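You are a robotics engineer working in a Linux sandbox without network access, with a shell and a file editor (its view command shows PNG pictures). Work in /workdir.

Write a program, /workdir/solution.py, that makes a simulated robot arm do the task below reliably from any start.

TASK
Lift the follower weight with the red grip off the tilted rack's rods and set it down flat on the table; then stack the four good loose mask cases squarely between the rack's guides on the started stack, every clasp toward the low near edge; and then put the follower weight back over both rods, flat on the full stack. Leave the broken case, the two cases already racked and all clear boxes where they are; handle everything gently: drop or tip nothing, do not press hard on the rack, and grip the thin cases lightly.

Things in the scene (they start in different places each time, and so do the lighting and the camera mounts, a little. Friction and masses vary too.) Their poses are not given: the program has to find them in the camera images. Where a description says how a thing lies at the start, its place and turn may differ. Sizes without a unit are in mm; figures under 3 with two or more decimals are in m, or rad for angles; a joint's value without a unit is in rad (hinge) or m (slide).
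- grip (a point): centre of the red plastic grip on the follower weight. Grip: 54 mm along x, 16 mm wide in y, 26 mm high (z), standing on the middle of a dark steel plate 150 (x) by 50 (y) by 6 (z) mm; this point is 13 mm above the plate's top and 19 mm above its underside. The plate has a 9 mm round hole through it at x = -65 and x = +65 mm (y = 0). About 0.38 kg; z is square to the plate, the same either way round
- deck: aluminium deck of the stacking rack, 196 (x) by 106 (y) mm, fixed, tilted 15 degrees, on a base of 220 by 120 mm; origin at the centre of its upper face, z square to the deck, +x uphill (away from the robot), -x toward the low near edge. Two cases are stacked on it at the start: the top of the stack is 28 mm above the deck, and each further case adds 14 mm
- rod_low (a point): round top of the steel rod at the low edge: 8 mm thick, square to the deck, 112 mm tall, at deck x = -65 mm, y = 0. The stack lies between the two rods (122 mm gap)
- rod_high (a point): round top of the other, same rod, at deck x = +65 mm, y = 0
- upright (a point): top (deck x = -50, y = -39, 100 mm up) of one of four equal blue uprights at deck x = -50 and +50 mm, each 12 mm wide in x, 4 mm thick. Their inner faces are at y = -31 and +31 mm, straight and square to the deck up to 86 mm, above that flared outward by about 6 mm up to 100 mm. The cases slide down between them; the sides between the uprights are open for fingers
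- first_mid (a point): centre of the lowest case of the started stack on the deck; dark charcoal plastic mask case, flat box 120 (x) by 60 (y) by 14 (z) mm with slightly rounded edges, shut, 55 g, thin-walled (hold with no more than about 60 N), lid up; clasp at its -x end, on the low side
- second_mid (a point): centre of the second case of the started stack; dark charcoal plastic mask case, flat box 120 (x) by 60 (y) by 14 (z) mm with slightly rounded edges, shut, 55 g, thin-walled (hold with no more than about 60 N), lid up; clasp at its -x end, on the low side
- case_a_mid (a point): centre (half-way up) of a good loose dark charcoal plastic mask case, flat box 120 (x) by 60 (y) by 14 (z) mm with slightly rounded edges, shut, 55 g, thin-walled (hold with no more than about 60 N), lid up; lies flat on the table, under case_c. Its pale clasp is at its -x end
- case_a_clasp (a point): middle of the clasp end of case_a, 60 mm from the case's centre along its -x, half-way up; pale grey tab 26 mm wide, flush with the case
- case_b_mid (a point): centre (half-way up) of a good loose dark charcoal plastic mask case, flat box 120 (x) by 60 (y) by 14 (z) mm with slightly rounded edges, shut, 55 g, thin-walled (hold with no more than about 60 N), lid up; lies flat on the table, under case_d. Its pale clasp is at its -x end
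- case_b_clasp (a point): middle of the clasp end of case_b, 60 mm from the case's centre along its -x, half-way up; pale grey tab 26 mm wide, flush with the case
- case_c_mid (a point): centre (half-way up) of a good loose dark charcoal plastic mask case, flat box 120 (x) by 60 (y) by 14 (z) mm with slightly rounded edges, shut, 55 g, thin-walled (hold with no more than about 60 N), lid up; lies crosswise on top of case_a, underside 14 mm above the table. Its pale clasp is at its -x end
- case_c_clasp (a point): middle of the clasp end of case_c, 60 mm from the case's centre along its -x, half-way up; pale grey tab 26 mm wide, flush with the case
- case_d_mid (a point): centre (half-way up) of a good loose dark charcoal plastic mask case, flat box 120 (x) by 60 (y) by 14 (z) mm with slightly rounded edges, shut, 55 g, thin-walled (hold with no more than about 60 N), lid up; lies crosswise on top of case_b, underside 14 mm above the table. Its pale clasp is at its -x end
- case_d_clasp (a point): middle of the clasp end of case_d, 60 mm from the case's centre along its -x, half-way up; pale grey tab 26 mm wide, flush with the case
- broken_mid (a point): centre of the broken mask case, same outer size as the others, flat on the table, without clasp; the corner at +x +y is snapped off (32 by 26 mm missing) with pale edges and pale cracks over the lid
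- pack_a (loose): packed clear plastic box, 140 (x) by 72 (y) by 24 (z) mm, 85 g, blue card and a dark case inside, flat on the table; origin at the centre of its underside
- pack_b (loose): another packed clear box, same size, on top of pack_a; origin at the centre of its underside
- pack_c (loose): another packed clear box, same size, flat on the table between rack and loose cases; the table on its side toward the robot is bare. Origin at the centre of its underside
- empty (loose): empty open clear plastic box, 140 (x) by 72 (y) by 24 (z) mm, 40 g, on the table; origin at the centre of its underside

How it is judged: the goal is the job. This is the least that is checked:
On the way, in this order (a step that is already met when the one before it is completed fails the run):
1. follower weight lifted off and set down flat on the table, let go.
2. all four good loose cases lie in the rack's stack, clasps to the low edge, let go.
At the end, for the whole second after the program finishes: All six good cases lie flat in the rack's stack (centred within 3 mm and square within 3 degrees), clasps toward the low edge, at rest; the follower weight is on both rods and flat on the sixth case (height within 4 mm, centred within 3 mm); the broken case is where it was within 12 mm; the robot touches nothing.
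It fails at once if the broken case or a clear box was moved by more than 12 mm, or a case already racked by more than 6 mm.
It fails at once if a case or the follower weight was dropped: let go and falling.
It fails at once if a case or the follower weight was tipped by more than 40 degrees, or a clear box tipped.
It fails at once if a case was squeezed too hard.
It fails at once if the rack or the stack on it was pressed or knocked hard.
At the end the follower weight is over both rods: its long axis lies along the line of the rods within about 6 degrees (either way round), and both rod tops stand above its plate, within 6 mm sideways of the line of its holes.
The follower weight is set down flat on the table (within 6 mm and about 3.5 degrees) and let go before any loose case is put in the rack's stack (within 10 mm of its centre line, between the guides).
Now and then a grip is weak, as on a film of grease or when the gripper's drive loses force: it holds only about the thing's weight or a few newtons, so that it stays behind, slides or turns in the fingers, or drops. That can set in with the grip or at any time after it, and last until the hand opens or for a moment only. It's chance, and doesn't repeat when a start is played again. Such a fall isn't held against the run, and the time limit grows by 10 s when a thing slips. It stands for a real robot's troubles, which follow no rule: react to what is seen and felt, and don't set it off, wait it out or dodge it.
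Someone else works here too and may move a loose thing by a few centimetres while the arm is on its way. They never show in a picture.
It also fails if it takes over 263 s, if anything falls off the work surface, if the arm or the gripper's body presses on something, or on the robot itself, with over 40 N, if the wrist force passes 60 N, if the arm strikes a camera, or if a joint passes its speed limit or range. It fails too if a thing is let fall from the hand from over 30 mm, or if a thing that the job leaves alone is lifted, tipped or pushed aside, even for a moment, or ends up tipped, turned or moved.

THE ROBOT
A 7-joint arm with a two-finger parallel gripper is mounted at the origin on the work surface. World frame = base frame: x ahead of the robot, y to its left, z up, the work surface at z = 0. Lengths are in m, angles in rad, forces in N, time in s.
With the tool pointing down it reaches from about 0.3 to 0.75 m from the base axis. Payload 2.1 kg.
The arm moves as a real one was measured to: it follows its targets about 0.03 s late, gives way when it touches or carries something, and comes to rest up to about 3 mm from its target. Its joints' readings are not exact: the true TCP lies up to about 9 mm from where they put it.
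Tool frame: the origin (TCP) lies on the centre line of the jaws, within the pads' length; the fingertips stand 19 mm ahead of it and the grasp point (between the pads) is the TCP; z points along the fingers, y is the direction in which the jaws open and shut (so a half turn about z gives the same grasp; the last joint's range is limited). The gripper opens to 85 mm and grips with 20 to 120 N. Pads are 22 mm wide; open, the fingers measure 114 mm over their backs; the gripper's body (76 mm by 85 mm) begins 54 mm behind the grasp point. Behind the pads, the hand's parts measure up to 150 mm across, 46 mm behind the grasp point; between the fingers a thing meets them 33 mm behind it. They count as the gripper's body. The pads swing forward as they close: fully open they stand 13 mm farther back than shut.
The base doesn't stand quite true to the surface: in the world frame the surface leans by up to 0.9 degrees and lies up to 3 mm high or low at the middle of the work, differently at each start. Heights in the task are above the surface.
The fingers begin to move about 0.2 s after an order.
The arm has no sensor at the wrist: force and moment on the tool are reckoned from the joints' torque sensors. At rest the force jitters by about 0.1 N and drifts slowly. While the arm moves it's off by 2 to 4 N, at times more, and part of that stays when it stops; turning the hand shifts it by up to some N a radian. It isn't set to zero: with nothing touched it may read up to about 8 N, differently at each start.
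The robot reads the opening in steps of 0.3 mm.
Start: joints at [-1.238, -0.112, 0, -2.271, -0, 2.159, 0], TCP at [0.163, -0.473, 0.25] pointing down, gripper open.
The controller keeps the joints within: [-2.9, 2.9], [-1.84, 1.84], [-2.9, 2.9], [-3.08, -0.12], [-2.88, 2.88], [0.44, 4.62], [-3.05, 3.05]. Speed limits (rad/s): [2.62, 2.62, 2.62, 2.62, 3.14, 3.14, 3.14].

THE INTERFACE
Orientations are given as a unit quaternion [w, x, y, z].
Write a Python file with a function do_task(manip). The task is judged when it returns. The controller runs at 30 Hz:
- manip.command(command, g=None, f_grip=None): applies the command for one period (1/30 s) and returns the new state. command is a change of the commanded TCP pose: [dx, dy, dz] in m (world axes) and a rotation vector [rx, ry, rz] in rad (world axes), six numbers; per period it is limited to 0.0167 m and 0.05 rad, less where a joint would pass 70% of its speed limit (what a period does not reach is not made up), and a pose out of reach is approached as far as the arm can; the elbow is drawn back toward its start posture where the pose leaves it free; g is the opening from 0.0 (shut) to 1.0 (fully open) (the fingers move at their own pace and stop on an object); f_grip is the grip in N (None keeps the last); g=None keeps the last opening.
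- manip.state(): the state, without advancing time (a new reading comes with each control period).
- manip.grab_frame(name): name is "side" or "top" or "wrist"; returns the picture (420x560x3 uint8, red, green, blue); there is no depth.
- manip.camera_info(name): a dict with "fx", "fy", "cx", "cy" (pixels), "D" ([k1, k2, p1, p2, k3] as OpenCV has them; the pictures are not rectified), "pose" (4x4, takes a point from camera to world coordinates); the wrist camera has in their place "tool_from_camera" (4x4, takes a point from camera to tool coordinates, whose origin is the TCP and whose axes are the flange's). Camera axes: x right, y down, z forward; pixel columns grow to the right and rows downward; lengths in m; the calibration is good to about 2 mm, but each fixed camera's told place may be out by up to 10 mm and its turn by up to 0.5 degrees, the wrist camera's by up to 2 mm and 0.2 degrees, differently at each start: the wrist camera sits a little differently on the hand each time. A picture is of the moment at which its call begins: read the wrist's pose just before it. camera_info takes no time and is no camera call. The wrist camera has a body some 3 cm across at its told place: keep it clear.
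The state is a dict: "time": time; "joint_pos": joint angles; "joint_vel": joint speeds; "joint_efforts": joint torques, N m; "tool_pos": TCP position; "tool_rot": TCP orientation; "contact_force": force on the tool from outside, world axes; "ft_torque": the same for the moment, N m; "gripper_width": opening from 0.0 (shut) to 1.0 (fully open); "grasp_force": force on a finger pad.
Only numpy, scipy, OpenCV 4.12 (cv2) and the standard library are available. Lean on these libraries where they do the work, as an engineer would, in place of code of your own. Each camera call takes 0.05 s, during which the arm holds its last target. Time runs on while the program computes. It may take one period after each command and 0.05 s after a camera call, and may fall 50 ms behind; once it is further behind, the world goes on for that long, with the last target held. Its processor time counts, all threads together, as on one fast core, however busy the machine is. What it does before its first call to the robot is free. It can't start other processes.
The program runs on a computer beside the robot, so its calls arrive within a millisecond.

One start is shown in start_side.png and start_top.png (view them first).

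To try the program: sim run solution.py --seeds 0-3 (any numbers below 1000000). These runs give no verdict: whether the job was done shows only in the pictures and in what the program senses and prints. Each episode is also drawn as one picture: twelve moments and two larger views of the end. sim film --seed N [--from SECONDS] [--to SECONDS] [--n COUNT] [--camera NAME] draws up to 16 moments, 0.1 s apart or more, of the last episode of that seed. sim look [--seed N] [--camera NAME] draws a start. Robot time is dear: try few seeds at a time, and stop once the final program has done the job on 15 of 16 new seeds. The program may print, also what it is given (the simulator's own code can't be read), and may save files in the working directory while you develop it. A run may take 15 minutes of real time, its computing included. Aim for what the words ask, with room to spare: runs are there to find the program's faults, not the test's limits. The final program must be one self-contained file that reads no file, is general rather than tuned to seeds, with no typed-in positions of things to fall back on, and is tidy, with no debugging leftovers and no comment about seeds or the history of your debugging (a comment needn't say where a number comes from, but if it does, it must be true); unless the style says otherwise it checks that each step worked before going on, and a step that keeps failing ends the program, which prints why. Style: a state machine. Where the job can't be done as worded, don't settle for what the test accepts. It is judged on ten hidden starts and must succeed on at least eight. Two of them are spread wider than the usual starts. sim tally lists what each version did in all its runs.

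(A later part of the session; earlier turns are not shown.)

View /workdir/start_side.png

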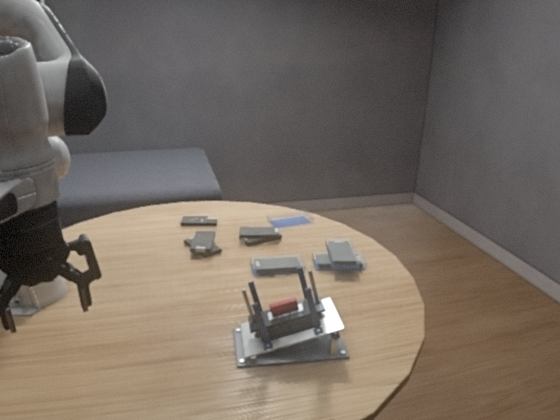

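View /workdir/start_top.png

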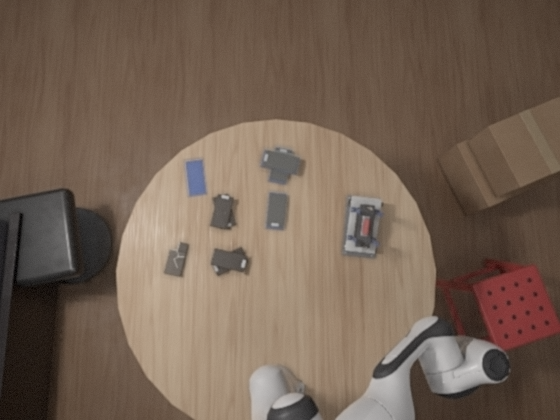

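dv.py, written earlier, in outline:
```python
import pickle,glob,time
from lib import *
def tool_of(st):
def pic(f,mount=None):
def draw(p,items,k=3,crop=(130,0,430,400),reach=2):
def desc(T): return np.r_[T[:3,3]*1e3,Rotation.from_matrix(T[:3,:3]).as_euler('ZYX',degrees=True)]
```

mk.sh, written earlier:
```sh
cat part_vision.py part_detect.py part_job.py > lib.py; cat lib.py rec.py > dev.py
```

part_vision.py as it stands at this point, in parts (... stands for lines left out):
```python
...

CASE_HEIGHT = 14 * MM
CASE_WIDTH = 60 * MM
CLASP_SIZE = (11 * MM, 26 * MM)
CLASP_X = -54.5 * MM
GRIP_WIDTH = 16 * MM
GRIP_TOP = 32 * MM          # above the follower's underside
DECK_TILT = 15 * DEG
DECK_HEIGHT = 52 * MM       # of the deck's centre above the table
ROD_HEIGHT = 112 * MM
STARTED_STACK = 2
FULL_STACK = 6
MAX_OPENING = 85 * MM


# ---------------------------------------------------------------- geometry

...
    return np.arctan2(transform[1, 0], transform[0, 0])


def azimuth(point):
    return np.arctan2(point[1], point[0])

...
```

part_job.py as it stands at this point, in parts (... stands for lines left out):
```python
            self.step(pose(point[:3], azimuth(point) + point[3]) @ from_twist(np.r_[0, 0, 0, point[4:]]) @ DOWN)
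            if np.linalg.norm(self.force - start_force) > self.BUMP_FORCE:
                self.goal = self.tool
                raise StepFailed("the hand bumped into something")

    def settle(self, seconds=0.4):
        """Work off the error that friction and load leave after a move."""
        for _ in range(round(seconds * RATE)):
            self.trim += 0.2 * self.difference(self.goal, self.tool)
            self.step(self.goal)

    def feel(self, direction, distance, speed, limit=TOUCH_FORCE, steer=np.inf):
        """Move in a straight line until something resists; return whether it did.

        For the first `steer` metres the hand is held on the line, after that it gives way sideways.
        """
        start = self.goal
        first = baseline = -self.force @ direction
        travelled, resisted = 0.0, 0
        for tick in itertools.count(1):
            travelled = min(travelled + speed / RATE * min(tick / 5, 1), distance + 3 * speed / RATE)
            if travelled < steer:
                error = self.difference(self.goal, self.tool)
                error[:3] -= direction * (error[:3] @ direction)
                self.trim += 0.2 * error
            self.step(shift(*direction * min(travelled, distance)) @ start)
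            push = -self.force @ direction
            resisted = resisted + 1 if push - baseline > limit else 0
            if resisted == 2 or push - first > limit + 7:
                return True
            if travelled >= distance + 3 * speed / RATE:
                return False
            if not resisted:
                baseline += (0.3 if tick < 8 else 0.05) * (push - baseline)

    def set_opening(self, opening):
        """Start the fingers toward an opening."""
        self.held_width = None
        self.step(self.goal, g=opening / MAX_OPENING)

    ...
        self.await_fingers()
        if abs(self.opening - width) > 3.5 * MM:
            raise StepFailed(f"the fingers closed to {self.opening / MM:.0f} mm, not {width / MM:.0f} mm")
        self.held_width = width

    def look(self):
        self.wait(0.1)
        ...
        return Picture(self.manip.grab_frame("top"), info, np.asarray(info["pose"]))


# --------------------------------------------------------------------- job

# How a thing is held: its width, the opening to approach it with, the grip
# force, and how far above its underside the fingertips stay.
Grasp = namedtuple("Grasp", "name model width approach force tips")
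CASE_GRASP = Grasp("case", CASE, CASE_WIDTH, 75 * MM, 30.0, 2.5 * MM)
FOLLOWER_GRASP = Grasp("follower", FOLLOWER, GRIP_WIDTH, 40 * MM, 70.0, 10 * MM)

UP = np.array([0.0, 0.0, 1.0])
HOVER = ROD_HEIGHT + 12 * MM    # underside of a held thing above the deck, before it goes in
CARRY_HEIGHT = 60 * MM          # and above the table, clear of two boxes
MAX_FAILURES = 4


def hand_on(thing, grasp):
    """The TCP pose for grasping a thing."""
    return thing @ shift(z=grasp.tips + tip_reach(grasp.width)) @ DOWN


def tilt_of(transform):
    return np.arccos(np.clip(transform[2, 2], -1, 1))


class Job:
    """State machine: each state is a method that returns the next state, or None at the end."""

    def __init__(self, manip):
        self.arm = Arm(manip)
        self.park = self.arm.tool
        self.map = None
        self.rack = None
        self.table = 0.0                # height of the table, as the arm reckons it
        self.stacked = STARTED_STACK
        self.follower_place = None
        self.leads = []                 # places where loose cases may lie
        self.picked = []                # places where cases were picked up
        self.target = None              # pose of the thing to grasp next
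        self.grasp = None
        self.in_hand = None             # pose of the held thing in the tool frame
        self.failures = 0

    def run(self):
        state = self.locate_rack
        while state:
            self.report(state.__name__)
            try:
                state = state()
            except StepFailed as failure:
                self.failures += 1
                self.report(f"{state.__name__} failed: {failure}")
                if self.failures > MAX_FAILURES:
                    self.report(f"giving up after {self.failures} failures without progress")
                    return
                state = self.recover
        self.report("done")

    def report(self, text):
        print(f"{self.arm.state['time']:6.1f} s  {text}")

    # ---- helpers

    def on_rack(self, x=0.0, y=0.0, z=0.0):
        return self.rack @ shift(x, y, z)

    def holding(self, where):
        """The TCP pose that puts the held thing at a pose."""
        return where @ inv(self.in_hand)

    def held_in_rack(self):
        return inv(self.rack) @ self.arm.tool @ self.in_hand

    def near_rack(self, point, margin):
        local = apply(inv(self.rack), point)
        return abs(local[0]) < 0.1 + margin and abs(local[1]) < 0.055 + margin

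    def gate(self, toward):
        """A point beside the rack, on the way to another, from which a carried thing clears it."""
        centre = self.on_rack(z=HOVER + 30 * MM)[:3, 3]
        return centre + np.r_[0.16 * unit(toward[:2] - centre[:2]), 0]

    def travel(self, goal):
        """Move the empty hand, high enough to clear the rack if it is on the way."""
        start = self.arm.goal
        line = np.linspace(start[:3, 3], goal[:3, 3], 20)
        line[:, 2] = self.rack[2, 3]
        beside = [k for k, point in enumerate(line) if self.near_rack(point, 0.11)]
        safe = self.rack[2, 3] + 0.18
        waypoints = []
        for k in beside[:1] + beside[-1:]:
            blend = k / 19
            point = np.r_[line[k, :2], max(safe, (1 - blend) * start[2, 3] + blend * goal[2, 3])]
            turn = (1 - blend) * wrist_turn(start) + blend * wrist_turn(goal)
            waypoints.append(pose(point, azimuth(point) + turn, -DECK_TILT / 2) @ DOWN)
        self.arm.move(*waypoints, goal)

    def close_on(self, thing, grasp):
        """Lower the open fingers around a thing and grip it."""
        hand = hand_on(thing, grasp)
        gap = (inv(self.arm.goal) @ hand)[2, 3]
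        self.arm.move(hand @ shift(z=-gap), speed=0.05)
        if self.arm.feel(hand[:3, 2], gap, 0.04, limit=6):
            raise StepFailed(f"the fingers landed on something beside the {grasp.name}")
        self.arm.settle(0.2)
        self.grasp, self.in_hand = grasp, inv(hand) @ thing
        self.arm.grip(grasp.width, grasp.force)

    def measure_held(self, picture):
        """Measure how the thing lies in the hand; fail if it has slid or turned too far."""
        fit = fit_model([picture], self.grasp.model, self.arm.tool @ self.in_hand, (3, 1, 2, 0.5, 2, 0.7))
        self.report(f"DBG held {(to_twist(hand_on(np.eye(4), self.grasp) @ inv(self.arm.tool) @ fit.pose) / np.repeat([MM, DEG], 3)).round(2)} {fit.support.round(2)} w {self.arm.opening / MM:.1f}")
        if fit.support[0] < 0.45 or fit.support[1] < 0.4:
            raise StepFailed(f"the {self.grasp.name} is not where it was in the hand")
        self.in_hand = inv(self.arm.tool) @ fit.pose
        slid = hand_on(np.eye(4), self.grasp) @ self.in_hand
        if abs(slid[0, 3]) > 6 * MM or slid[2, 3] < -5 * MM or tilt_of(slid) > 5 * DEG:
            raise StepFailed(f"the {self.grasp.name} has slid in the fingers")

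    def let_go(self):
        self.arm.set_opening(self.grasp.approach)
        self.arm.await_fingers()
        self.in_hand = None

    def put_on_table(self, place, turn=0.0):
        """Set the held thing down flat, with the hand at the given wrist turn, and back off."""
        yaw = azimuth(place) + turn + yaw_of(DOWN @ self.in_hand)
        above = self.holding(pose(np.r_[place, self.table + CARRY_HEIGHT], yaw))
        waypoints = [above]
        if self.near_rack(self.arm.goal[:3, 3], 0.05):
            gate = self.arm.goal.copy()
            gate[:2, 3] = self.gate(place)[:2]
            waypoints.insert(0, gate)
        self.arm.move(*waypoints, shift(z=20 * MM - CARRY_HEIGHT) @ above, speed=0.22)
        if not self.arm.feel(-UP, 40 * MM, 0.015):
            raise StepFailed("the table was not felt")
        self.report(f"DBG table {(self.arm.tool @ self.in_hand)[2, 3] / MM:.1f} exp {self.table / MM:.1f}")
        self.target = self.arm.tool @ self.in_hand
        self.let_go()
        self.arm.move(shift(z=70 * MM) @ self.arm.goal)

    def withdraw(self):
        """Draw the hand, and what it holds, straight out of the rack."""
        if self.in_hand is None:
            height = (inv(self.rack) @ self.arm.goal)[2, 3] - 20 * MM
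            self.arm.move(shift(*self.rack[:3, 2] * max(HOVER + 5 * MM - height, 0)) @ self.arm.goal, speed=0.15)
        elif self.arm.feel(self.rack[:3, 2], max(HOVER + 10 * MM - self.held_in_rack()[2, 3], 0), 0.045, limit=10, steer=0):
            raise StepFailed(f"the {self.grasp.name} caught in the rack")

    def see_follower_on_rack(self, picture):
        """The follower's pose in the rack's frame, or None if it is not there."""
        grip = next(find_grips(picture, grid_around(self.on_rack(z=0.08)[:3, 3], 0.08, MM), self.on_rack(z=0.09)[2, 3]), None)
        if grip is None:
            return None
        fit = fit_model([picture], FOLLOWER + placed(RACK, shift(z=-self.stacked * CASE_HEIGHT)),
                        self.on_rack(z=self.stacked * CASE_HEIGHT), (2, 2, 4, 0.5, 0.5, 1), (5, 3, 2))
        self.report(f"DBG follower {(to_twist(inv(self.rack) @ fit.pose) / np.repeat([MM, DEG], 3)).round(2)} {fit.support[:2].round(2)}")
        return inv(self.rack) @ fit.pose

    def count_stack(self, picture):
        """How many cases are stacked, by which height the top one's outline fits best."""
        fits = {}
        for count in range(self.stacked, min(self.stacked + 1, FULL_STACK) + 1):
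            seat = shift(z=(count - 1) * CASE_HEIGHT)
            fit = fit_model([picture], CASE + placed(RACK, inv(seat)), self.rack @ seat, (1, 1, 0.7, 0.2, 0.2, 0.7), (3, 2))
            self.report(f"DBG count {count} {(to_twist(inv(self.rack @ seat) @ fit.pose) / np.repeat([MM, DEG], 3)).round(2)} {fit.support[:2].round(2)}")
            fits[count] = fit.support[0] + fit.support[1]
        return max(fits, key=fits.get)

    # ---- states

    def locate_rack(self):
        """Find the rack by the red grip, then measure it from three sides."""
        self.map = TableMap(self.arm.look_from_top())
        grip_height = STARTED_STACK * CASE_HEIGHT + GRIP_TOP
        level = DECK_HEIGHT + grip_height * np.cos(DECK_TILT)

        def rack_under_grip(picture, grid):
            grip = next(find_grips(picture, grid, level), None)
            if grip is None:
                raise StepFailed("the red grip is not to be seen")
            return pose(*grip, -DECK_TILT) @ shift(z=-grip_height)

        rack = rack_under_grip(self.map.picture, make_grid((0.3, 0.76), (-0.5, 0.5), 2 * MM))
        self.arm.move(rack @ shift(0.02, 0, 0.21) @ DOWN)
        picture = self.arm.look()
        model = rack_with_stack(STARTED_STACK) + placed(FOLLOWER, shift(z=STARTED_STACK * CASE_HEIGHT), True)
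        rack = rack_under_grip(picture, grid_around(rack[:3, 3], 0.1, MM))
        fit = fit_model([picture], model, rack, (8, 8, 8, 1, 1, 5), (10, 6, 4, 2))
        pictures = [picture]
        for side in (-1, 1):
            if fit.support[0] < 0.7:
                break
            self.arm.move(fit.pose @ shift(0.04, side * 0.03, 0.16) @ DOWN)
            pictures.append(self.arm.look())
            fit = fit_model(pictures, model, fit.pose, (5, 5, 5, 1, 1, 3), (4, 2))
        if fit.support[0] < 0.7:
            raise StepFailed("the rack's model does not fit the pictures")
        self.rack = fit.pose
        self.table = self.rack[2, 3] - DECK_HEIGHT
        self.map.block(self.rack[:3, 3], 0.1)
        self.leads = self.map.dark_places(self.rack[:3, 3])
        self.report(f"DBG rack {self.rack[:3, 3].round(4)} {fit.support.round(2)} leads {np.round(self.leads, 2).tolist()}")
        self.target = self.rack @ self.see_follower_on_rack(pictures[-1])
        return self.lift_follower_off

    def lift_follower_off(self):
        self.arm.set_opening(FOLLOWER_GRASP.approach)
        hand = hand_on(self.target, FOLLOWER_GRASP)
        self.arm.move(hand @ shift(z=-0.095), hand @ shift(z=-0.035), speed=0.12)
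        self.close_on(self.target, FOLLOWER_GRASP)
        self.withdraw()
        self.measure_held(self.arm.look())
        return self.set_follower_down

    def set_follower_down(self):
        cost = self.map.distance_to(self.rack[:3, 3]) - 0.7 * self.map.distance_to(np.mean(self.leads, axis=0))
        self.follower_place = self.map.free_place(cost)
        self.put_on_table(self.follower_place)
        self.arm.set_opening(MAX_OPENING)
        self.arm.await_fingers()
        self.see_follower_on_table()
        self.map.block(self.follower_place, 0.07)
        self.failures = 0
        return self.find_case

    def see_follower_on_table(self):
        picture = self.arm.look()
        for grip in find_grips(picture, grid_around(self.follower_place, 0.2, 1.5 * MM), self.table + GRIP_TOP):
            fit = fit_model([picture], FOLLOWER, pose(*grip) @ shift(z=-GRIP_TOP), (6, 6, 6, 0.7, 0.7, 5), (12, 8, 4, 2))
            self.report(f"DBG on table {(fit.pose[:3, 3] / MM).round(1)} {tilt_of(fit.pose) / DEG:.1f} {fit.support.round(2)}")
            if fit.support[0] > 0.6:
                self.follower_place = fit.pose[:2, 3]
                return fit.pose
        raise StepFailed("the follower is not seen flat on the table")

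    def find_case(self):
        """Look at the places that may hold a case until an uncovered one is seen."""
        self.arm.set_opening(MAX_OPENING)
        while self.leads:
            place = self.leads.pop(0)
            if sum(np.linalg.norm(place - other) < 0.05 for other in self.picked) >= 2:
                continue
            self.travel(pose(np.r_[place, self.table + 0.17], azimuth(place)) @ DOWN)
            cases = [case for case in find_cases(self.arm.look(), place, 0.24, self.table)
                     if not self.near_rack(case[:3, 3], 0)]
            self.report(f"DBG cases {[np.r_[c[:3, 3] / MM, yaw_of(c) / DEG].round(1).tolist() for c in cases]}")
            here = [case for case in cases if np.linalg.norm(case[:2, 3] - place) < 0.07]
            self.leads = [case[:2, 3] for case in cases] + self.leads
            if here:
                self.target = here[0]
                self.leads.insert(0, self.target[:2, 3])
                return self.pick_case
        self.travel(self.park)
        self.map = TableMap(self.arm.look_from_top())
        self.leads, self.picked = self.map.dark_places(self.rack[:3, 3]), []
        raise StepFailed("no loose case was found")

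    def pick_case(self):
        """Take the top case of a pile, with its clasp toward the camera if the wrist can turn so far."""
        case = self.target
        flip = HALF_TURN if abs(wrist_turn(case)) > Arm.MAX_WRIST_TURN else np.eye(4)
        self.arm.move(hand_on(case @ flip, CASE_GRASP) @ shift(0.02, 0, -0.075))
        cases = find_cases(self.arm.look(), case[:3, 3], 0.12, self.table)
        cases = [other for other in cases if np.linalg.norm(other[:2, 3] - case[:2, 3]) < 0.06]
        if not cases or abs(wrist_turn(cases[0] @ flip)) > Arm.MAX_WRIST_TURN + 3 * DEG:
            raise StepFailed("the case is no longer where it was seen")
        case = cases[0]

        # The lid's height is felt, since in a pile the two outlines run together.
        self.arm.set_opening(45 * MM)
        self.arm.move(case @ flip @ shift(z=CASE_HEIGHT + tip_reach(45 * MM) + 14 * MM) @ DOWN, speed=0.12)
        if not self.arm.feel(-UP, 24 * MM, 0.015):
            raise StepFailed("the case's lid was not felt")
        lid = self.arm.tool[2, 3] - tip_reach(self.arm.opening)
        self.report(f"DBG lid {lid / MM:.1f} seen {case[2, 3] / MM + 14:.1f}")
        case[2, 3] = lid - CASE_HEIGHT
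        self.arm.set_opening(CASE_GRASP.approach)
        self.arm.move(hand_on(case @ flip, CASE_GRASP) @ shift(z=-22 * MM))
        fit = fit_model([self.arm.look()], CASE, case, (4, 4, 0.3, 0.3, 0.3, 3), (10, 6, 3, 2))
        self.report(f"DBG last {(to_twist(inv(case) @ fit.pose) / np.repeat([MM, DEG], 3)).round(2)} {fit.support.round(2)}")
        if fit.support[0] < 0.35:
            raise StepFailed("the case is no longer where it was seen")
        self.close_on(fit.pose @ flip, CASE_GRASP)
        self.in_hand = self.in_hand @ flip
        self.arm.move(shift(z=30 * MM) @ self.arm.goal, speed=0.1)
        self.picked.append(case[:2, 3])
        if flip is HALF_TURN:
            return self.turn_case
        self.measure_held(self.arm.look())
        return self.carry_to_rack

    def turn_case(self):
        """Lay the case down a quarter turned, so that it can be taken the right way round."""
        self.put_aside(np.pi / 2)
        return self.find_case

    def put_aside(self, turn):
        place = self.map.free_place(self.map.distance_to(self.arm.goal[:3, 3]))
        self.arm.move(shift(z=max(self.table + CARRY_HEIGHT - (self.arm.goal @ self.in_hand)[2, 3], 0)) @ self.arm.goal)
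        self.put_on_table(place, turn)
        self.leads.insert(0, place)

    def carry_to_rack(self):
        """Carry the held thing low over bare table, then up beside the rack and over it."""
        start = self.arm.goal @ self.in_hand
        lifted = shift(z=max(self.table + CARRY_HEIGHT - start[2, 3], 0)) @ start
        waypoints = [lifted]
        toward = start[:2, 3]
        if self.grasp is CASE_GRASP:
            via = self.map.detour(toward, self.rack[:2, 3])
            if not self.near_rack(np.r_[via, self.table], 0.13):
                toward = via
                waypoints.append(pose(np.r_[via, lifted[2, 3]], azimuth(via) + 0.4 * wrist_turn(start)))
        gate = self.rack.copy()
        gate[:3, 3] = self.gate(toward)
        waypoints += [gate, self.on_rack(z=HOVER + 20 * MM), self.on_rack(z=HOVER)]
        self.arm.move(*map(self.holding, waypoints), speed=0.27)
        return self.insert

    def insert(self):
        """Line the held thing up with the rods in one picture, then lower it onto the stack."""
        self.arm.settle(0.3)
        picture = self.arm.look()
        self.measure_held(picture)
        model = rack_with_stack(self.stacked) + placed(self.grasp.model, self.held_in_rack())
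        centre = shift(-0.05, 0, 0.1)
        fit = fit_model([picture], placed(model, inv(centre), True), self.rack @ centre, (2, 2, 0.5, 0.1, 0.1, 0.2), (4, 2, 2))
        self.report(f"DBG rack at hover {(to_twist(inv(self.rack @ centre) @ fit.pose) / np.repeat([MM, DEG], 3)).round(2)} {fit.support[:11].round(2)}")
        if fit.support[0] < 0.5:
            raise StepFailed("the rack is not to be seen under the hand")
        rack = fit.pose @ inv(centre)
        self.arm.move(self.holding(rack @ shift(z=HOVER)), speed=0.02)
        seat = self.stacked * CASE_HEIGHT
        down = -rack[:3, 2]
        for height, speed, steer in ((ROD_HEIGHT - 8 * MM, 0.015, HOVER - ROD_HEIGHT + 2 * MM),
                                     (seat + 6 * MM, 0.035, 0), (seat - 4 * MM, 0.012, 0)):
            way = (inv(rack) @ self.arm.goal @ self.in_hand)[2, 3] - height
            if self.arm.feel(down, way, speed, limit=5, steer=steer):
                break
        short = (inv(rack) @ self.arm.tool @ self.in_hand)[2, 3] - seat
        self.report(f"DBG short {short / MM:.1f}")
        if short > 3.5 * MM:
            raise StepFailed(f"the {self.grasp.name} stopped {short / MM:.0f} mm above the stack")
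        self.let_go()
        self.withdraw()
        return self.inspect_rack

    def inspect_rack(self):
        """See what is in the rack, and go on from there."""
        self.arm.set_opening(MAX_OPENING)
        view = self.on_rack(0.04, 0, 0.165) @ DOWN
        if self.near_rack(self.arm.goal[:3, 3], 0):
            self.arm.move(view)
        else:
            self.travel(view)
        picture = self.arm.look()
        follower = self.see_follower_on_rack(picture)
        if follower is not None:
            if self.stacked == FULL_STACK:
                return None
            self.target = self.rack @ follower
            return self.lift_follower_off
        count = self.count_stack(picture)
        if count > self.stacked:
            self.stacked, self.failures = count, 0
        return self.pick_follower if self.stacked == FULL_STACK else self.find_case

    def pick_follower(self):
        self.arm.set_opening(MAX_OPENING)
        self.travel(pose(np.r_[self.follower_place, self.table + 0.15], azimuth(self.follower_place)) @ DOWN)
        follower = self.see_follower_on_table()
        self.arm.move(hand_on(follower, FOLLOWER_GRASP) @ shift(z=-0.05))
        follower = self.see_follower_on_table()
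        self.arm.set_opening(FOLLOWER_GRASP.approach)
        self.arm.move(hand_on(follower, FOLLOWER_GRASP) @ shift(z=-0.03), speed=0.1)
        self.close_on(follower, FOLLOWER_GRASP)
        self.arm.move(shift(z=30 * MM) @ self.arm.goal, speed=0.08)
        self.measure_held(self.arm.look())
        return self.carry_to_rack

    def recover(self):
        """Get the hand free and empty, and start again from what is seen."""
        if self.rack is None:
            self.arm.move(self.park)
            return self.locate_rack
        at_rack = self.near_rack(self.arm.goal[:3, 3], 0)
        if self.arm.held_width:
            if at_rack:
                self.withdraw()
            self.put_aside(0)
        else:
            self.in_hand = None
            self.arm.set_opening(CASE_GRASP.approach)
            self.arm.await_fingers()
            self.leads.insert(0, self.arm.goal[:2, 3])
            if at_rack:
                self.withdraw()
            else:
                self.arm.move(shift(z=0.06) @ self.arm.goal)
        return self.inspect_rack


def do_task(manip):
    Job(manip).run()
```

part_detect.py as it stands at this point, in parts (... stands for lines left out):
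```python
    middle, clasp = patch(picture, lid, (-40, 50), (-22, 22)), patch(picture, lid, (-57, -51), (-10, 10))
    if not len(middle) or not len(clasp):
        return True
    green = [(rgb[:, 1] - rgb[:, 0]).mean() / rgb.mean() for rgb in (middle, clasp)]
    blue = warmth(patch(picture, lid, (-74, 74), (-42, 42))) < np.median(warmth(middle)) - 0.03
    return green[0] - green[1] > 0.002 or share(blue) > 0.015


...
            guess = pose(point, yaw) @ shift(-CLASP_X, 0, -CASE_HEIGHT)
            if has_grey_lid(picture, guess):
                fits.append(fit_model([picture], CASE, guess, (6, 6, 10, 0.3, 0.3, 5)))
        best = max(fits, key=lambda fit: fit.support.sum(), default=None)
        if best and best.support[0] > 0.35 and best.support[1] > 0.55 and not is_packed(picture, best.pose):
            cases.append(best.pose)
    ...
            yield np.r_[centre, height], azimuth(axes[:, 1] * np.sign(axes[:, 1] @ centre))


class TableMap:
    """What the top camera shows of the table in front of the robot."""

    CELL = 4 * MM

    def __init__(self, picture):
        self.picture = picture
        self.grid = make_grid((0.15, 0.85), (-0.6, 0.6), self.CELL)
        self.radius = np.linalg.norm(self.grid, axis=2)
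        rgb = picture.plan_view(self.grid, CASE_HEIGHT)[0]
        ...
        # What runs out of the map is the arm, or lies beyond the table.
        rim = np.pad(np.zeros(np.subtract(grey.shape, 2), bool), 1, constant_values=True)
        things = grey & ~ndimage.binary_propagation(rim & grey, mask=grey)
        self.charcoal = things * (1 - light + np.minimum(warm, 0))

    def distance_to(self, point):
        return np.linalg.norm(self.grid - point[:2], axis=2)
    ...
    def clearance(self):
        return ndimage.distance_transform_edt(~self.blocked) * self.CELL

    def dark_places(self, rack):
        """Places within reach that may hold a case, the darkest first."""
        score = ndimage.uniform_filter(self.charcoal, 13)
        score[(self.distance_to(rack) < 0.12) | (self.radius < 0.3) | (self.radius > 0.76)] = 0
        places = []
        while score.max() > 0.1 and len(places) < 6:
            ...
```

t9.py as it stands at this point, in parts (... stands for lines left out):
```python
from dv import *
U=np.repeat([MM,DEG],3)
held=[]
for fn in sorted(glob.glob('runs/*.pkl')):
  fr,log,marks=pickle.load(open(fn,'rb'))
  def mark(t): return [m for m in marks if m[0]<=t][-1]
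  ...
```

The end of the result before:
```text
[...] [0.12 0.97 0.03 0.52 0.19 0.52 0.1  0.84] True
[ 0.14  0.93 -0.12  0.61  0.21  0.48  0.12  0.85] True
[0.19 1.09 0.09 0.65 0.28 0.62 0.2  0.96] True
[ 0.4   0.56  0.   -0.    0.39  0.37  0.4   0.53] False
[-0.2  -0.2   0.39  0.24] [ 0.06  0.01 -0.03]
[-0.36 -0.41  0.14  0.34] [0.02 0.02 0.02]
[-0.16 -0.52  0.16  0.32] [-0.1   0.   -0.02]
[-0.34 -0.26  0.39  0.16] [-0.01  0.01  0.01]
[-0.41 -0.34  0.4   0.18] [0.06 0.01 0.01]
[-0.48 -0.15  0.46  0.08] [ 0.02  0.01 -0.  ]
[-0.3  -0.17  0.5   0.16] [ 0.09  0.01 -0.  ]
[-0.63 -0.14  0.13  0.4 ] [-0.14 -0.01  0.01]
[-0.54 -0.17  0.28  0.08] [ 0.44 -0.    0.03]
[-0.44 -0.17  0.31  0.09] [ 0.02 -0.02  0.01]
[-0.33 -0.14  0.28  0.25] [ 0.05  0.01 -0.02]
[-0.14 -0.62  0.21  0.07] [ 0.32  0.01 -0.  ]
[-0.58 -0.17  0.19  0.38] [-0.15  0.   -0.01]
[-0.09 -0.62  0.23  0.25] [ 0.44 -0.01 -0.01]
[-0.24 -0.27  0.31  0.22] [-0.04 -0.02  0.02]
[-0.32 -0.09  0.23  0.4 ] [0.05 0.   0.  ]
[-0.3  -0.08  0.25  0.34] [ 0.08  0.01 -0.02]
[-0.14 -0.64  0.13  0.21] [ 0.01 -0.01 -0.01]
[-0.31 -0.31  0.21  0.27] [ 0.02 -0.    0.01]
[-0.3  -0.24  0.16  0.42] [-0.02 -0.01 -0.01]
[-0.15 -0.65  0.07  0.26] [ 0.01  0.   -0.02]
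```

```bash
cd /workdir; python3 - <<'E'
s=open('part_vision.py').read()
s=s.replace("CLASP_SIZE = (11 * MM, 26 * MM)","CLASP_SIZE = (10.4 * MM, 26.4 * MM)").replace("DECK_HEIGHT = 52","DECK_HEIGHT = 46")
s=s.replace('''def azimuth(point):''','''def tilt_of(transform):
    return np.arccos(np.clip(transform[2, 2], -1, 1))


def azimuth(point):''')
s=s.rstrip()+'''


def best_of(fits):
    return max(fits, key=lambda fit: 2 * fit.support[0] + fit.support[1], default=None)

'''
open('part_vision.py','w').write(s)

s=open('part_detect.py').read()
s=s.replace('''    green = [(rgb[:, 1] - rgb[:, 0]).mean() / rgb.mean() for rgb in (middle, clasp)]
''','''    greener = np.subtract(*[(rgb[:, 1] - rgb[:, 0]).mean() / rgb.mean() for rgb in (middle, clasp)])
''').replace("return green[0] - green[1] > 0.002 or share(blue) > 0.015","return greener > (-0.006 if share(blue) > 0.015 else 0.002)")
s=s.replace("best = max(fits, key=lambda fit: fit.support.sum(), default=None)","best = best_of(fits)")
s=s.replace('''class TableMap:''','''def find_askew(picture, model, mark, point, yaw, heights):
    """Pose of a thing that may lie at any tilt, given where a mark on it shows; None if nothing fits."""
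    angles = np.array([-36, -12, 12]) * DEG, np.array([-22, 0, 22]) * DEG
    spread = (8, 8, 12, 12, 12, 8)
    fits = [fit_model([picture], model, pose(along_ray(picture, point, height), yaw, pitch, roll) @ shift(*-mark),
                      spread, (14, 7, 3))
            for height, pitch, roll in itertools.product(heights, *angles)]
    fit = fit_model([picture], model, best_of(fits).pose, spread, (5, 3, 2))
    return fit.pose if fit.support.min() > 0.5 and tilt_of(fit.pose) < 50 * DEG else None


class TableMap:''')
s=s.replace('''    def __init__(self, picture):
        self.picture = picture
''','''    def __init__(self, picture, rack):
''').replace('''        self.charcoal = things * (1 - light + np.minimum(warm, 0))
''','''        self.charcoal = things * (1 - light + np.minimum(warm, 0)) * (self.distance_to(rack) > 0.13)
        self.middle_of_things = self.grid[things].mean(0)
        self.block(rack, 0.1)
''').replace("def dark_places(self, rack):","def dark_places(self):").replace("score[(self.distance_to(rack) < 0.12) | (self.radius < 0.3) | (self.radius > 0.76)] = 0","score[(self.radius < REACH[0]) | (self.radius > REACH[1])] = 0")
open('part_detect.py','w').write(s)
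s=open('part_vision.py').read()
s=s.replace("MAX_OPENING = 85 * MM\n","MAX_OPENING = 85 * MM\nREACH = (0.3, 0.76)\n")
open('part_vision.py','w').write(s)

s=open('part_job.py').read()
s=s.replace('''                raise StepFailed("the hand bumped into something")
''','''                raise StepFailed("the hand bumped into something")
        miss = self.difference(self.goal, self.tool)
        if np.linalg.norm(miss[:3]) > 10 * MM or np.linalg.norm(miss[3:]) > 3 * DEG:
            self.wait(0.3)
            self.goal = self.commanded = self.tool
            self.trim = np.zeros(6)
            raise StepFailed("the arm did not reach its pose")
''')
a=s.index("        start = self.goal\n        first = baseline"); b=s.index("    def set_opening")
s=s[:a]+'''        start = self.goal
        baseline = gauge = -self.force @ direction
        travelled, resisted = 0.0, 0
        for tick in itertools.count(1):
            travelled += speed / RATE * min(tick / 5, 1)
            if travelled < steer:
                error = self.difference(self.goal, self.tool)
                error[:3] -= direction * (error[:3] @ direction)
                self.trim += 0.2 * error
            self.step(shift(*direction * min(travelled, distance)) @ start)
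            push = -self.force @ direction
            resisted = resisted + 1 if push - baseline > limit else 0
            if resisted == 2 or push - gauge > limit + 7:
                return True
            if travelled >= distance + 3 * speed / RATE:
                return False
            if not resisted:    # the reading drifts while the arm moves, most at the start
                baseline += (0.3 if tick < 8 else 0.05) * (push - baseline)
            if tick < 8:
                gauge = baseline

'''+s[b:]
s=s.replace('''        self.held_width = width
''','''        if self.state["grasp_force"] < 0.4 * force:
            raise StepFailed("the grip is weak")
        self.held_width = width
''')
a=s.index("# --------------------------------------------------------------------- job")
s=s[:a]+'''# --------------------------------------------------------------------- job

# How a thing is held: its width, the opening to approach it with, the grip
# force, and how far above its underside the fingertips stay.
Grasp = namedtuple("Grasp", "name model width approach force tips")
CASE_GRASP = Grasp("case", CASE, CASE_WIDTH, 73 * MM, 30.0, 2.5 * MM)
FOLLOWER_GRASP = Grasp("follower", FOLLOWER, GRIP_WIDTH, 40 * MM, 70.0, 12 * MM)

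UP = np.array([0.0, 0.0, 1.0])
GRIP_MARK = np.array([0, 0, GRIP_TOP])
CLASP_MARK = np.array([CLASP_X, 0, CASE_HEIGHT])
HOVER = ROD_HEIGHT + 12 * MM    # underside of a held thing above the deck, before it goes in
CARRY_HEIGHT = 60 * MM          # and above the table, clear of two boxes
MAX_FAILURES = 6


def hand_on(thing, grasp):
    """The TCP pose for grasping a thing."""
    return thing @ shift(z=grasp.tips + tip_reach(grasp.width)) @ DOWN


def is_seated(offset):
    """Whether a thing, at this offset from its place on the stack, lies flat and square on it."""
    return (np.abs(offset[:2, 3]).max() < 3 * MM and abs(offset[2, 3]) < 4 * MM
            and tilt_of(offset) < 3 * DEG and abs(yaw_of(offset)) < 3 * DEG)


class Job:
    """State machine: each state is a method that returns the next state, or None at the end.

    A state that finds its work undone raises StepFailed, which leads to `recover`.
    """

    def __init__(self, manip):
        self.arm = Arm(manip)
        self.park = self.arm.tool
        self.map = None
        self.rack = None
        self.table = 0.0                # height of the table, as the arm reckons it
        self.stacked = STARTED_STACK
        self.follower_place = None
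        self.follower_parked = False
        self.leads = []                 # places where loose cases may lie
        self.emptied = []               # places that the stacked cases came from
        self.source = None              # and the place of the last case picked
        self.sidesteps = [0, 0.03, -0.03]   # where along a case to grasp it; the first is in use
        self.target = None              # pose of the thing to grasp next
        self.grasp = None
        self.in_hand = None             # pose of the held thing in the tool frame
        self.failures = 0

    def run(self):
        state = self.locate_rack
        while state:
            self.report(state.__name__)
            try:
                state = state()
            except StepFailed as failure:
                self.failures += 1
                self.report(f"{state.__name__} failed: {failure}")
                if self.failures == MAX_FAILURES:
                    self.report(f"giving up after {self.failures} failures without progress")
                    return
                state = self.recover
        self.report("done")

    def report(self, text):
        print(f"{self.arm.state['time']:6.1f} s  {text}")

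    # ---- states

    def locate_rack(self):
        """Find the rack by the red grip, then measure it from three sides."""
        grip_height = STARTED_STACK * CASE_HEIGHT + GRIP_TOP

        def rack_under_grip(picture, grid):
            for grip in find_grips(picture, grid, DECK_HEIGHT + grip_height * np.cos(DECK_TILT)):
                return pose(*grip, -DECK_TILT) @ shift(z=-grip_height)
            raise StepFailed("the red grip is not to be seen")

        overview = self.arm.look_from_top()
        rack = rack_under_grip(overview, make_grid(REACH, (-0.55, 0.55), 2 * MM))
        self.arm.move(rack @ shift(0.02, 0, 0.21) @ DOWN)
        pictures = [self.arm.look()]
        model = rack_with_stack(STARTED_STACK) + placed(FOLLOWER, shift(z=STARTED_STACK * CASE_HEIGHT), True)
        rack = rack_under_grip(pictures[0], grid_around(rack[:3, 3], 0.1, MM))
        fit = fit_model(pictures, model, rack, (8, 8, 8, 1, 1, 5), (12, 8, 4, 2))
        for side in (-1, 1):
            if fit.support[0] > 0.5:
                self.arm.move(fit.pose @ shift(0.04, side * 0.03, 0.16) @ DOWN)
                pictures.append(self.arm.look())
                fit = fit_model(pictures, model, fit.pose, (5, 5, 5, 1, 1, 3), (6, 3, 2))
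        if fit.support[0] < 0.7:
            raise StepFailed("the rack's model does not fit the pictures")
        self.rack = fit.pose
        self.table = self.rack[2, 3] - DECK_HEIGHT
        self.survey(overview)
        self.report(f"DBG rack {self.rack[:3, 3].round(4)} {fit.support.round(2)} leads {np.round(self.leads, 2).tolist()}")
        self.grasp, self.target = FOLLOWER_GRASP, self.on_rack(z=STARTED_STACK * CASE_HEIGHT)
        return self.lift_out

    def lift_out(self):
        """Take the target out of the rack, with the hand along the rods."""
        self.arm.set_opening(self.grasp.approach)
        lean = inv(self.target) @ self.rack
        tips = self.target @ pose((0, 0, self.grasp.tips), pitch=np.arctan2(lean[0, 2], lean[2, 2]))
        hand = tips @ shift(z=tip_reach(self.grasp.width)) @ DOWN
        depth = HOVER + 10 * MM - (inv(self.rack) @ tips)[2, 3]
        self.arm.move(hand @ shift(z=-max(depth, 0.04)), hand @ shift(z=-0.035), speed=0.12)
        if not self.close_on(self.target, hand):
            raise StepFailed(f"the fingers landed on something beside the {self.grasp.name}")
        self.withdraw()
        self.measure_held(self.arm.look())
        return self.set_follower_down if self.grasp is FOLLOWER_GRASP else self.set_case_aside

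    def set_follower_down(self):
        """Park the follower near the rack, out of the cases' way."""
        cost = self.map.distance_to(self.rack[:3, 3]) - 0.7 * self.map.distance_to(self.map.middle_of_things)
        self.follower_place = self.map.free_place(cost)
        self.put_on_table(self.follower_place)
        self.arm.set_opening(MAX_OPENING)
        self.arm.await_fingers()
        if tilt_of(self.see_follower_on_table()) > 3 * DEG:
            raise StepFailed("the follower does not lie flat on the table")
        self.map.block(self.follower_place, 0.07)
        if not self.follower_parked:
            self.follower_parked, self.failures = True, 0
        return self.next_fetch()

    def find_case(self):
        """Look at the places that may hold a case until an uncovered one is seen."""
        self.arm.set_opening(MAX_OPENING)
        visited = []
        while self.leads:
            place = self.leads.pop(0)
            if count_near(self.emptied, place, 0.05) >= 2 or count_near(visited, place, 0.04):
                continue
            visited.append(place)
            self.travel(self.view_of(place))
            cases = [case for case in find_cases(self.arm.look(), place, 0.24, self.table)
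                     if not self.near_rack(case[:3, 3], 0) and np.linalg.norm(case[:2, 3]) < REACH[1]]
            self.report(f"DBG cases {[np.r_[c[:3, 3] / MM, yaw_of(c) / DEG].round(1).tolist() for c in cases]}")
            here = [case for case in cases if np.linalg.norm(case[:2, 3] - place) < 0.07]
            self.leads = [case[:2, 3] for case in here + cases] + self.leads
            if here:
                self.target = here[0]
                return self.pick_case
        self.travel(self.park)
        self.survey(self.arm.look_from_top())
        self.arm.move(self.view_of(self.rack[:2, 3]))
        raise StepFailed("no loose case was found")

    def pick_case(self):
        """Take the top case of a pile, with its clasp toward the camera if the wrist can turn so far."""
        self.grasp = CASE_GRASP
        case = self.target
        flipped = abs(wrist_turn(case)) > Arm.MAX_WRIST_TURN
        turn = HALF_TURN if flipped else np.eye(4)
        self.arm.move(hand_on(case @ turn, CASE_GRASP) @ shift(0.02, 0, -0.075))
        cases = [other for other in find_cases(self.arm.look(), case[:3, 3], 0.13, self.table)
                 if np.linalg.norm(other[:2, 3] - case[:2, 3]) < 0.06]
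        if not cases or abs(wrist_turn(cases[0] @ turn)) > Arm.MAX_WRIST_TURN + 3 * DEG:
            raise StepFailed("the case is no longer where it was seen")
        case = cases[0]

        # The lid's height is felt, since in a pile the two outlines run together.
        self.arm.set_opening(45 * MM)
        self.arm.move(case @ turn @ shift(z=CASE_HEIGHT + tip_reach(45 * MM) + 15 * MM) @ DOWN, speed=0.12)
        if not self.arm.feel(-UP, 22 * MM, 0.015):
            raise StepFailed("the case's lid was not felt")
        underside = self.arm.tool[2, 3] - tip_reach(self.arm.opening) - CASE_HEIGHT
        self.report(f"DBG lid {underside / MM:.1f} seen {case[2, 3] / MM:.1f}")
        self.arm.move(shift(z=10 * MM) @ self.arm.goal)
        self.arm.set_opening(CASE_GRASP.approach)
        self.arm.await_fingers()

        fit = fit_model([self.arm.look()], CASE, case, (4, 4, 3, 0.3, 0.3, 2), (10, 6, 3, 2))
        self.report(f"DBG last {(to_twist(inv(case) @ fit.pose) / np.repeat([MM, DEG], 3)).round(2)} {fit.support.round(2)}")
        if fit.support[0] < 0.35 or not has_grey_lid_under_hand(fit):
            raise StepFailed("the case is no longer where it was seen")
        case = fit.pose
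        case[2, 3] = underside
        if not self.close_on(case, hand_on(case @ turn @ shift(self.sidesteps[0]), CASE_GRASP)):
            self.sidesteps.append(self.sidesteps.pop(0))
            raise StepFailed("the fingers landed on something beside the case")
        self.source = case[:2, 3]
        self.arm.move(shift(z=30 * MM) @ self.arm.goal, speed=0.1)
        if flipped or self.sidesteps[0]:
            self.sidesteps.sort(key=abs)
            return self.set_case_aside
        self.check_held(self.arm.look())
        return self.carry_to_rack

    def set_case_aside(self):
        """Lay the case on bare table, turned so that it can be taken properly."""
        place = self.map.free_place(self.map.distance_to(self.arm.goal[:3, 3]))
        flipped = self.in_hand[0, 0] < 0
        self.put_on_table(place, np.pi / 2 if flipped else 0)
        self.leads.insert(0, place)
        return self.find_case

    def pick_follower(self):
        self.grasp = FOLLOWER_GRASP
        self.arm.set_opening(MAX_OPENING)
        self.travel(self.view_of(self.follower_place))
        try:
            follower = self.see_follower_on_table()
        except StepFailed:
            self.travel(self.park)
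            for top, _ in find_grips(self.arm.look_from_top(), make_grid((0.2, REACH[1]), (-0.55, 0.55), 2 * MM), GRIP_TOP):
                self.follower_place = top[:2]
                break
            raise
        self.arm.move(hand_on(follower, FOLLOWER_GRASP) @ shift(z=-0.05))
        follower = self.see_follower_on_table()
        hand = hand_on(follower, FOLLOWER_GRASP)
        self.arm.set_opening(FOLLOWER_GRASP.approach)
        self.arm.move(hand @ shift(z=-0.035), speed=0.1)
        if not self.close_on(follower, hand):
            raise StepFailed("the fingers landed on something beside the grip")
        self.arm.move(shift(z=30 * MM) @ self.arm.goal, speed=0.08)
        self.check_held(self.arm.look())
        return self.carry_to_rack if self.stacked == FULL_STACK else self.set_follower_down

    def carry_to_rack(self):
        """Carry the held thing low over bare table, then up beside the rack and over it."""
        lifted = self.lifted() @ self.in_hand
        waypoints = [lifted]
        if self.grasp is CASE_GRASP:
            via = np.r_[self.map.detour(lifted[:2, 3], self.rack[:2, 3]), lifted[2, 3]]
            if not self.near_rack(via, 0.13):
                waypoints.append(pose(via, azimuth(via) + 0.4 * wrist_turn(lifted)))
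        waypoints += [self.gate(self.rack, waypoints[-1][:2, 3]), self.on_rack(z=HOVER + 20 * MM), self.on_rack(z=HOVER)]
        self.arm.move(*map(self.holding, waypoints), speed=0.27)
        return self.insert

    def insert(self):
        """Lower the held thing along the rods onto the stack, and let go."""
        for _ in range(2):
            gap = self.lower_onto_stack(self.line_up())
            self.report(f"DBG short {gap / MM:.1f}")
            if gap < 5 * MM:
                self.let_go()
                self.withdraw()
                return self.inspect_rack
            self.withdraw()
        raise StepFailed(f"the {self.grasp.name} stopped {gap / MM:.0f} mm above the stack")

    def inspect_rack(self):
        """See what lies on top in the rack, and go on from there."""
        self.arm.set_opening(MAX_OPENING)
        view = self.on_rack(0.04, 0, 0.17) @ DOWN
        if self.near_rack(self.arm.goal[:3, 3], 0):
            self.arm.move(view)
        else:
            self.travel(view)
        picture = self.arm.look()
        middle = self.on_rack(z=0.09)[:3, 3]
        heights = middle[2] + np.array([-0.02, 0.01, 0.04])

        for top, yaw in find_grips(picture, grid_around(middle, 0.08, MM), middle[2]):
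            self.grasp, self.target = FOLLOWER_GRASP, self.seated(picture, FOLLOWER, self.stacked, 0.25)
            if self.target is not None and self.stacked == FULL_STACK:
                return None
            if self.target is None:
                self.target = find_askew(picture, FOLLOWER, GRIP_MARK, top, yaw, heights)
            if self.target is None:
                raise StepFailed("the follower lies in the rack so that it cannot be grasped")
            return self.lift_out

        if self.stacked < FULL_STACK and self.seated(picture, CASE, self.stacked, 0.6) is not None:
            self.stacked, self.failures = self.stacked + 1, 0
            self.emptied.append(self.source)
        elif self.seated(picture, CASE, self.stacked - 1, 0.6) is None:
            for clasp, direction in find_clasps(picture, middle, 0.11, middle[2]):
                yaw = yaw_of(self.rack) + wrap(2 * (direction - yaw_of(self.rack)) + np.pi) / 2
                self.grasp, self.target = CASE_GRASP, find_askew(picture, CASE, CLASP_MARK, clasp, yaw, heights)
                if self.target is not None and (inv(self.rack) @ self.target)[2, 3] > (self.stacked - 0.3) * CASE_HEIGHT:
                    return self.lift_out
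            raise StepFailed("the top of the stack is not seen to lie flat")
        return self.next_fetch()

    def recover(self):
        """Get the hand free and empty, and start again from what is seen."""
        if self.rack is None:
            self.arm.move(self.park)
            return self.locate_rack
        where = self.arm.goal[:3, 3]
        if self.arm.held_width:
            if self.near_rack(where, 0):
                self.withdraw()
            return self.set_follower_down if self.grasp is FOLLOWER_GRASP else self.set_case_aside
        if self.in_hand is not None:    # it was lost here
            if self.grasp is FOLLOWER_GRASP:
                self.follower_place = where[:2]
            else:
                self.leads.insert(0, where[:2])
            self.let_go()
        if self.near_rack(where, 0):
            self.withdraw()
        else:
            self.arm.move(shift(z=max(self.table + 0.1 - where[2], 0)) @ self.arm.goal, speed=0.15)
        return self.inspect_rack if self.near_rack(where, 0.08) else self.next_fetch()

    def next_fetch(self):
        return self.find_case if self.follower_parked and self.stacked < FULL_STACK else self.pick_follower

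    # ---- places

    def on_rack(self, x=0.0, y=0.0, z=0.0):
        return self.rack @ shift(x, y, z)

    def near_rack(self, point, margin):
        local = apply(inv(self.rack), point)
        return abs(local[0]) < 0.1 + margin and abs(local[1]) < 0.055 + margin

    def holding(self, where):
        """The TCP pose that puts the held thing at a pose."""
        return where @ inv(self.in_hand)

    def lifted(self):
        """The TCP pose, above the present one, that has the held thing at least at carrying height."""
        return shift(z=max(self.table + CARRY_HEIGHT - (self.arm.goal @ self.in_hand)[2, 3], 0)) @ self.arm.goal

    def gate(self, turned_like, toward):
        """A pose beside the rack, on the way to a place, from which a carried thing clears the rods."""
        gate = turned_like.copy()
        gate[:3, 3] = self.on_rack(z=HOVER + 30 * MM)[:3, 3]
        gate[:2, 3] += 0.16 * unit(toward - gate[:2, 3])
        return gate

    def view_of(self, place):
        """The TCP pose for looking at a place on the table."""
        height = 0.25 if self.near_rack(np.r_[place, self.rack[2, 3]], 0.11) else 0.17
        return pose(np.r_[place, self.table + height], azimuth(place)) @ DOWN

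    # ---- seeing

    def survey(self, overview):
        self.map = TableMap(overview, self.rack[:3, 3])
        self.leads, self.emptied = self.map.dark_places(), []

    def seated(self, picture, model, below, least_support):
        """The pose of a thing if it is seen lying flat on `below` cases in the rack, else None."""
        seat = shift(z=below * CASE_HEIGHT)
        fit = fit_model([picture], model + placed(RACK, inv(seat)), self.rack @ seat, (2, 2, 7, 1, 1, 1), (8, 5, 3, 2))
        offset = inv(self.rack @ seat) @ fit.pose
        self.report(f"DBG seated {below} {(to_twist(offset) / np.repeat([MM, DEG], 3)).round(2)} {fit.support[:2].round(2)}")
        return fit.pose if fit.support[0] > least_support and fit.support[1] > 0.4 and is_seated(offset) else None

    def see_follower_on_table(self):
        picture = self.arm.look()
        grips = list(find_grips(picture, grid_around(self.follower_place, 0.2, 1.5 * MM), self.table + GRIP_TOP))
        flat = (fit_model([picture], FOLLOWER, pose(*grip) @ shift(*-GRIP_MARK), (6, 6, 6, 0.7, 0.7, 5), (12, 8, 4, 2))
                for grip in grips)
        leaning = (find_askew(picture, FOLLOWER, GRIP_MARK, top, yaw, [top[2] + 0.015]) for top, yaw in grips)
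        for follower in itertools.chain((fit.pose for fit in flat if fit.support[0] > 0.6), leaning):
            if follower is not None:
                self.report(f"DBG on table {(follower[:3, 3] / MM).round(1)} {tilt_of(follower) / DEG:.1f}")
                self.follower_place = follower[:2, 3]
                return follower
        raise StepFailed("the follower is not seen upright on the table")

    def measure_held(self, picture):
        """Measure how the thing lies in the hand; it may have slid or swung between the pads."""
        tool, model = self.arm.tool, self.grasp.model
        fit = fit_model([picture], model, tool @ self.in_hand, (3, 1, 3, 0.5, 2, 0.7))
        if fit.support[0] < 0.65:
            pivot = shift(z=tip_reach(self.grasp.width) - 5 * MM)
            swings = [pivot @ pose((0, 0, sunk), pitch=angle * DEG) @ inv(pivot)
                      for angle in range(-32, 33, 8) for sunk in (0, 8 * MM)]
            fit = best_of([fit] + [fit_model([picture], model, tool @ swing @ self.in_hand, (6, 1, 5, 1, 5, 1), (14, 7, 3, 2))
                                   for swing in swings])
        self.report(f"DBG held {(to_twist(hand_on(np.eye(4), self.grasp) @ inv(tool) @ fit.pose) / np.repeat([MM, DEG], 3)).round(2)} {fit.support.round(2)} w {self.arm.opening / MM:.1f} f {self.arm.state['grasp_force']:.0f}")
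        if fit.support[0] < 0.5 or fit.support[1] < 0.3:
            raise StepFailed(f"the {self.grasp.name} is not seen in the hand")
        self.in_hand = inv(tool) @ fit.pose

    def check_held(self, picture):
        """Measure the held thing, and fail unless it is held well enough to go into the rack."""
        self.measure_held(picture)
        slid = hand_on(np.eye(4), self.grasp) @ self.in_hand
        if abs(slid[0, 3]) > 5 * MM or slid[2, 3] < -7 * MM or tilt_of(slid) > 4 * DEG:
            raise StepFailed(f"the {self.grasp.name} has slid in the fingers")

    # ---- moving

    def travel(self, goal):
        """Move the empty hand, high enough to clear the rack where it is near."""
        start = self.arm.goal
        line = np.linspace(start[:3, 3], goal[:3, 3], 21)
        turns = np.linspace(wrist_turn(start), wrist_turn(goal), 21)
        beside = [k for k, point in enumerate(line) if self.near_rack(np.r_[point[:2], self.rack[2, 3]], 0.11)]
        line[:, 2] = np.maximum(line[:, 2], self.rack[2, 3] + 0.185)
        self.arm.move(*[pose(line[k], azimuth(line[k]) + turns[k], -DECK_TILT / 2) @ DOWN
                        for k in beside[:1] + beside[-1:]], goal)

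    def close_on(self, thing, hand):
        """Lower the open fingers around a thing and grip it; False if something is in their way."""
        gap = (inv(self.arm.goal) @ hand)[2, 3]
        self.arm.move(hand @ shift(z=-gap), speed=0.05)
        if self.arm.feel(hand[:3, 2], gap, 0.03, limit=6):
            return False
        self.arm.settle(0.2)
        self.in_hand = inv(hand) @ thing
        self.arm.grip(self.grasp.width, self.grasp.force)
        return True

    def let_go(self):
        self.in_hand = None
        self.arm.set_opening(self.grasp.approach)
        self.arm.await_fingers()

    def put_on_table(self, place, turn=0.0):
        """Set the held thing down flat, with the hand at the given wrist turn, and back off."""
        yaw = azimuth(place) + turn + yaw_of(DOWN @ self.in_hand)
        waypoints = [self.lifted()]
        if self.near_rack(self.arm.goal[:3, 3], 0.05):
            waypoints.append(self.holding(self.gate(self.arm.goal @ self.in_hand, place)))
        waypoints += [self.holding(pose(np.r_[place, self.table + height], yaw)) for height in (CARRY_HEIGHT, 22 * MM)]
        self.arm.move(*waypoints, speed=0.22)
        if not self.arm.feel(-UP, 45 * MM, 0.015):
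            raise StepFailed("the table was not felt")
        self.report(f"DBG table {(self.arm.tool @ self.in_hand)[2, 3] / MM:.1f} exp {self.table / MM:.1f}")
        self.let_go()
        self.arm.move(shift(z=70 * MM) @ self.arm.goal)

    def line_up(self):
        """Measure the held thing and the rack in one picture, align them, and return the rack's pose."""
        self.arm.settle(0.3)
        picture = self.arm.look()
        self.check_held(picture)
        model = rack_with_stack(self.stacked) + placed(self.grasp.model, inv(self.rack) @ self.arm.tool @ self.in_hand)
        entry = shift(-0.05, 0, 0.1)    # the fit turns about the part of the rack that is in view
        fit = fit_model([picture], placed(model, inv(entry), True), self.rack @ entry, (2, 2, 0.5, 0.1, 0.1, 0.2), (5, 3, 2))
        self.report(f"DBG rack at hover {(to_twist(inv(self.rack @ entry) @ fit.pose) / np.repeat([MM, DEG], 3)).round(2)} {fit.support[:7].round(2)}")
        if fit.support[0] < 0.5:
            raise StepFailed("the rack is not to be seen under the hand")
        rack = fit.pose @ inv(entry)
        self.arm.move(self.holding(rack @ shift(z=HOVER)), speed=0.03)
        return rack

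    def lower_onto_stack(self, rack):
        """Go down, slowly at the rod tops and at the stack; return how far above it the thing stopped."""
        seat = self.stacked * CASE_HEIGHT
        for height, speed, steer in ((ROD_HEIGHT - 8 * MM, 0.015, HOVER - ROD_HEIGHT + 2 * MM),
                                     (seat + 7 * MM, 0.035, 0), (seat - 4 * MM, 0.012, 0)):
            way = (inv(rack) @ self.arm.goal @ self.in_hand)[2, 3] - height
            if self.arm.feel(-rack[:3, 2], way, speed, limit=5, steer=steer):
                break
        return (inv(rack) @ self.arm.tool @ self.in_hand)[2, 3] - seat

    def withdraw(self):
        """Draw the hand, and what it holds, straight out of the rack."""
        up = self.rack[:3, 2]
        if self.in_hand is None:
            way = HOVER + 25 * MM - (inv(self.rack) @ self.arm.goal)[2, 3]
            self.arm.move(shift(*up * max(way, 0)) @ self.arm.goal, speed=0.15)
            return
        ends = apply(inv(self.rack) @ self.arm.goal @ self.in_hand, np.array([[-0.07, 0, 0], [0.07, 0, 0]]))
        if self.arm.feel(up, max(HOVER + 5 * MM - ends[:, 2].min(), 0), 0.045, limit=12, steer=0):
            raise StepFailed(f"the {self.grasp.name} caught in the rack")


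def do_task(manip):
    Job(manip).run()
'''
s=s.replace(" or not has_grey_lid_under_hand(fit)"," or fit.support[1] < (0 if flipped else 0.4)")
s=s.replace('''def is_seated(offset)''','''def count_near(places, place, radius):
    return sum(np.linalg.norm(other - place) < radius for other in places)


def is_seated(offset)''')
open('part_job.py','w').write(s)
E
sh mk.sh; cat > t10.py <<'E'
from dv import *
class J(Job):
    def __init__(s): pass
    def report(s,t): print('   ',t)
for fn in sorted(glob.glob('runs/*.pkl')):
  fr,log,marks=pickle.load(open(fn,'rb')); j=J(); j.rack=marks[-1][2]
  print(fn, 'q7max',max(abs(l[0]['joint_pos'][6]) for l in log), max(abs(wrist_turn(tool_of(l[0]))) for l in log))
  for f in [f for f in fr if f[0]=='inspect_rack'][:6]:
    p=pic(f); J.report=lambda s,t:None
    print([n for n in range(1,6) if j.seated(p,CASE,n,.6) is not None],[n for n in range(2,7) if j.seated(p,FOLLOWER,n,.25) is not None],len(list(find_grips(p,grid_around(j.on_rack(z=.09)[:3,3],.08,MM),j.on_rack(z=.09)[2,3]))))
E
python3 t10.py
```

```text
runs/66439.pkl q7max 2.2191206851105885 2.2374233688169456
[1] [] 0
[2] [] 0
[3] [] 0
[4] [] 0
[5] [] 0
[5] [] 0
runs/72433.pkl q7max 2.1254127233954803 2.1427440594517737
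[2] [] 0
[3] [] 0
[4] [] 0
[5] [] 0
[] [6] 1
runs/78873.pkl q7max 1.7326511257131507 1.7380915616646437
[2] [] 0
[3] [] 0
[4] [] 0
[5] [] 0
[] [6] 1
runs/85447.pkl q7max 2.688546013555386 2.6791191259308644
[2] [] 0
[3] [] 0
[3] [] 0
[3] [] 0
runs/93253.pkl q7max 2.489787939024279 2.4976603111901374
[2] [] 0
[2] [] 0
[3] [] 0
[4] [] 0
[5] [] 0
[] [6] 1
```

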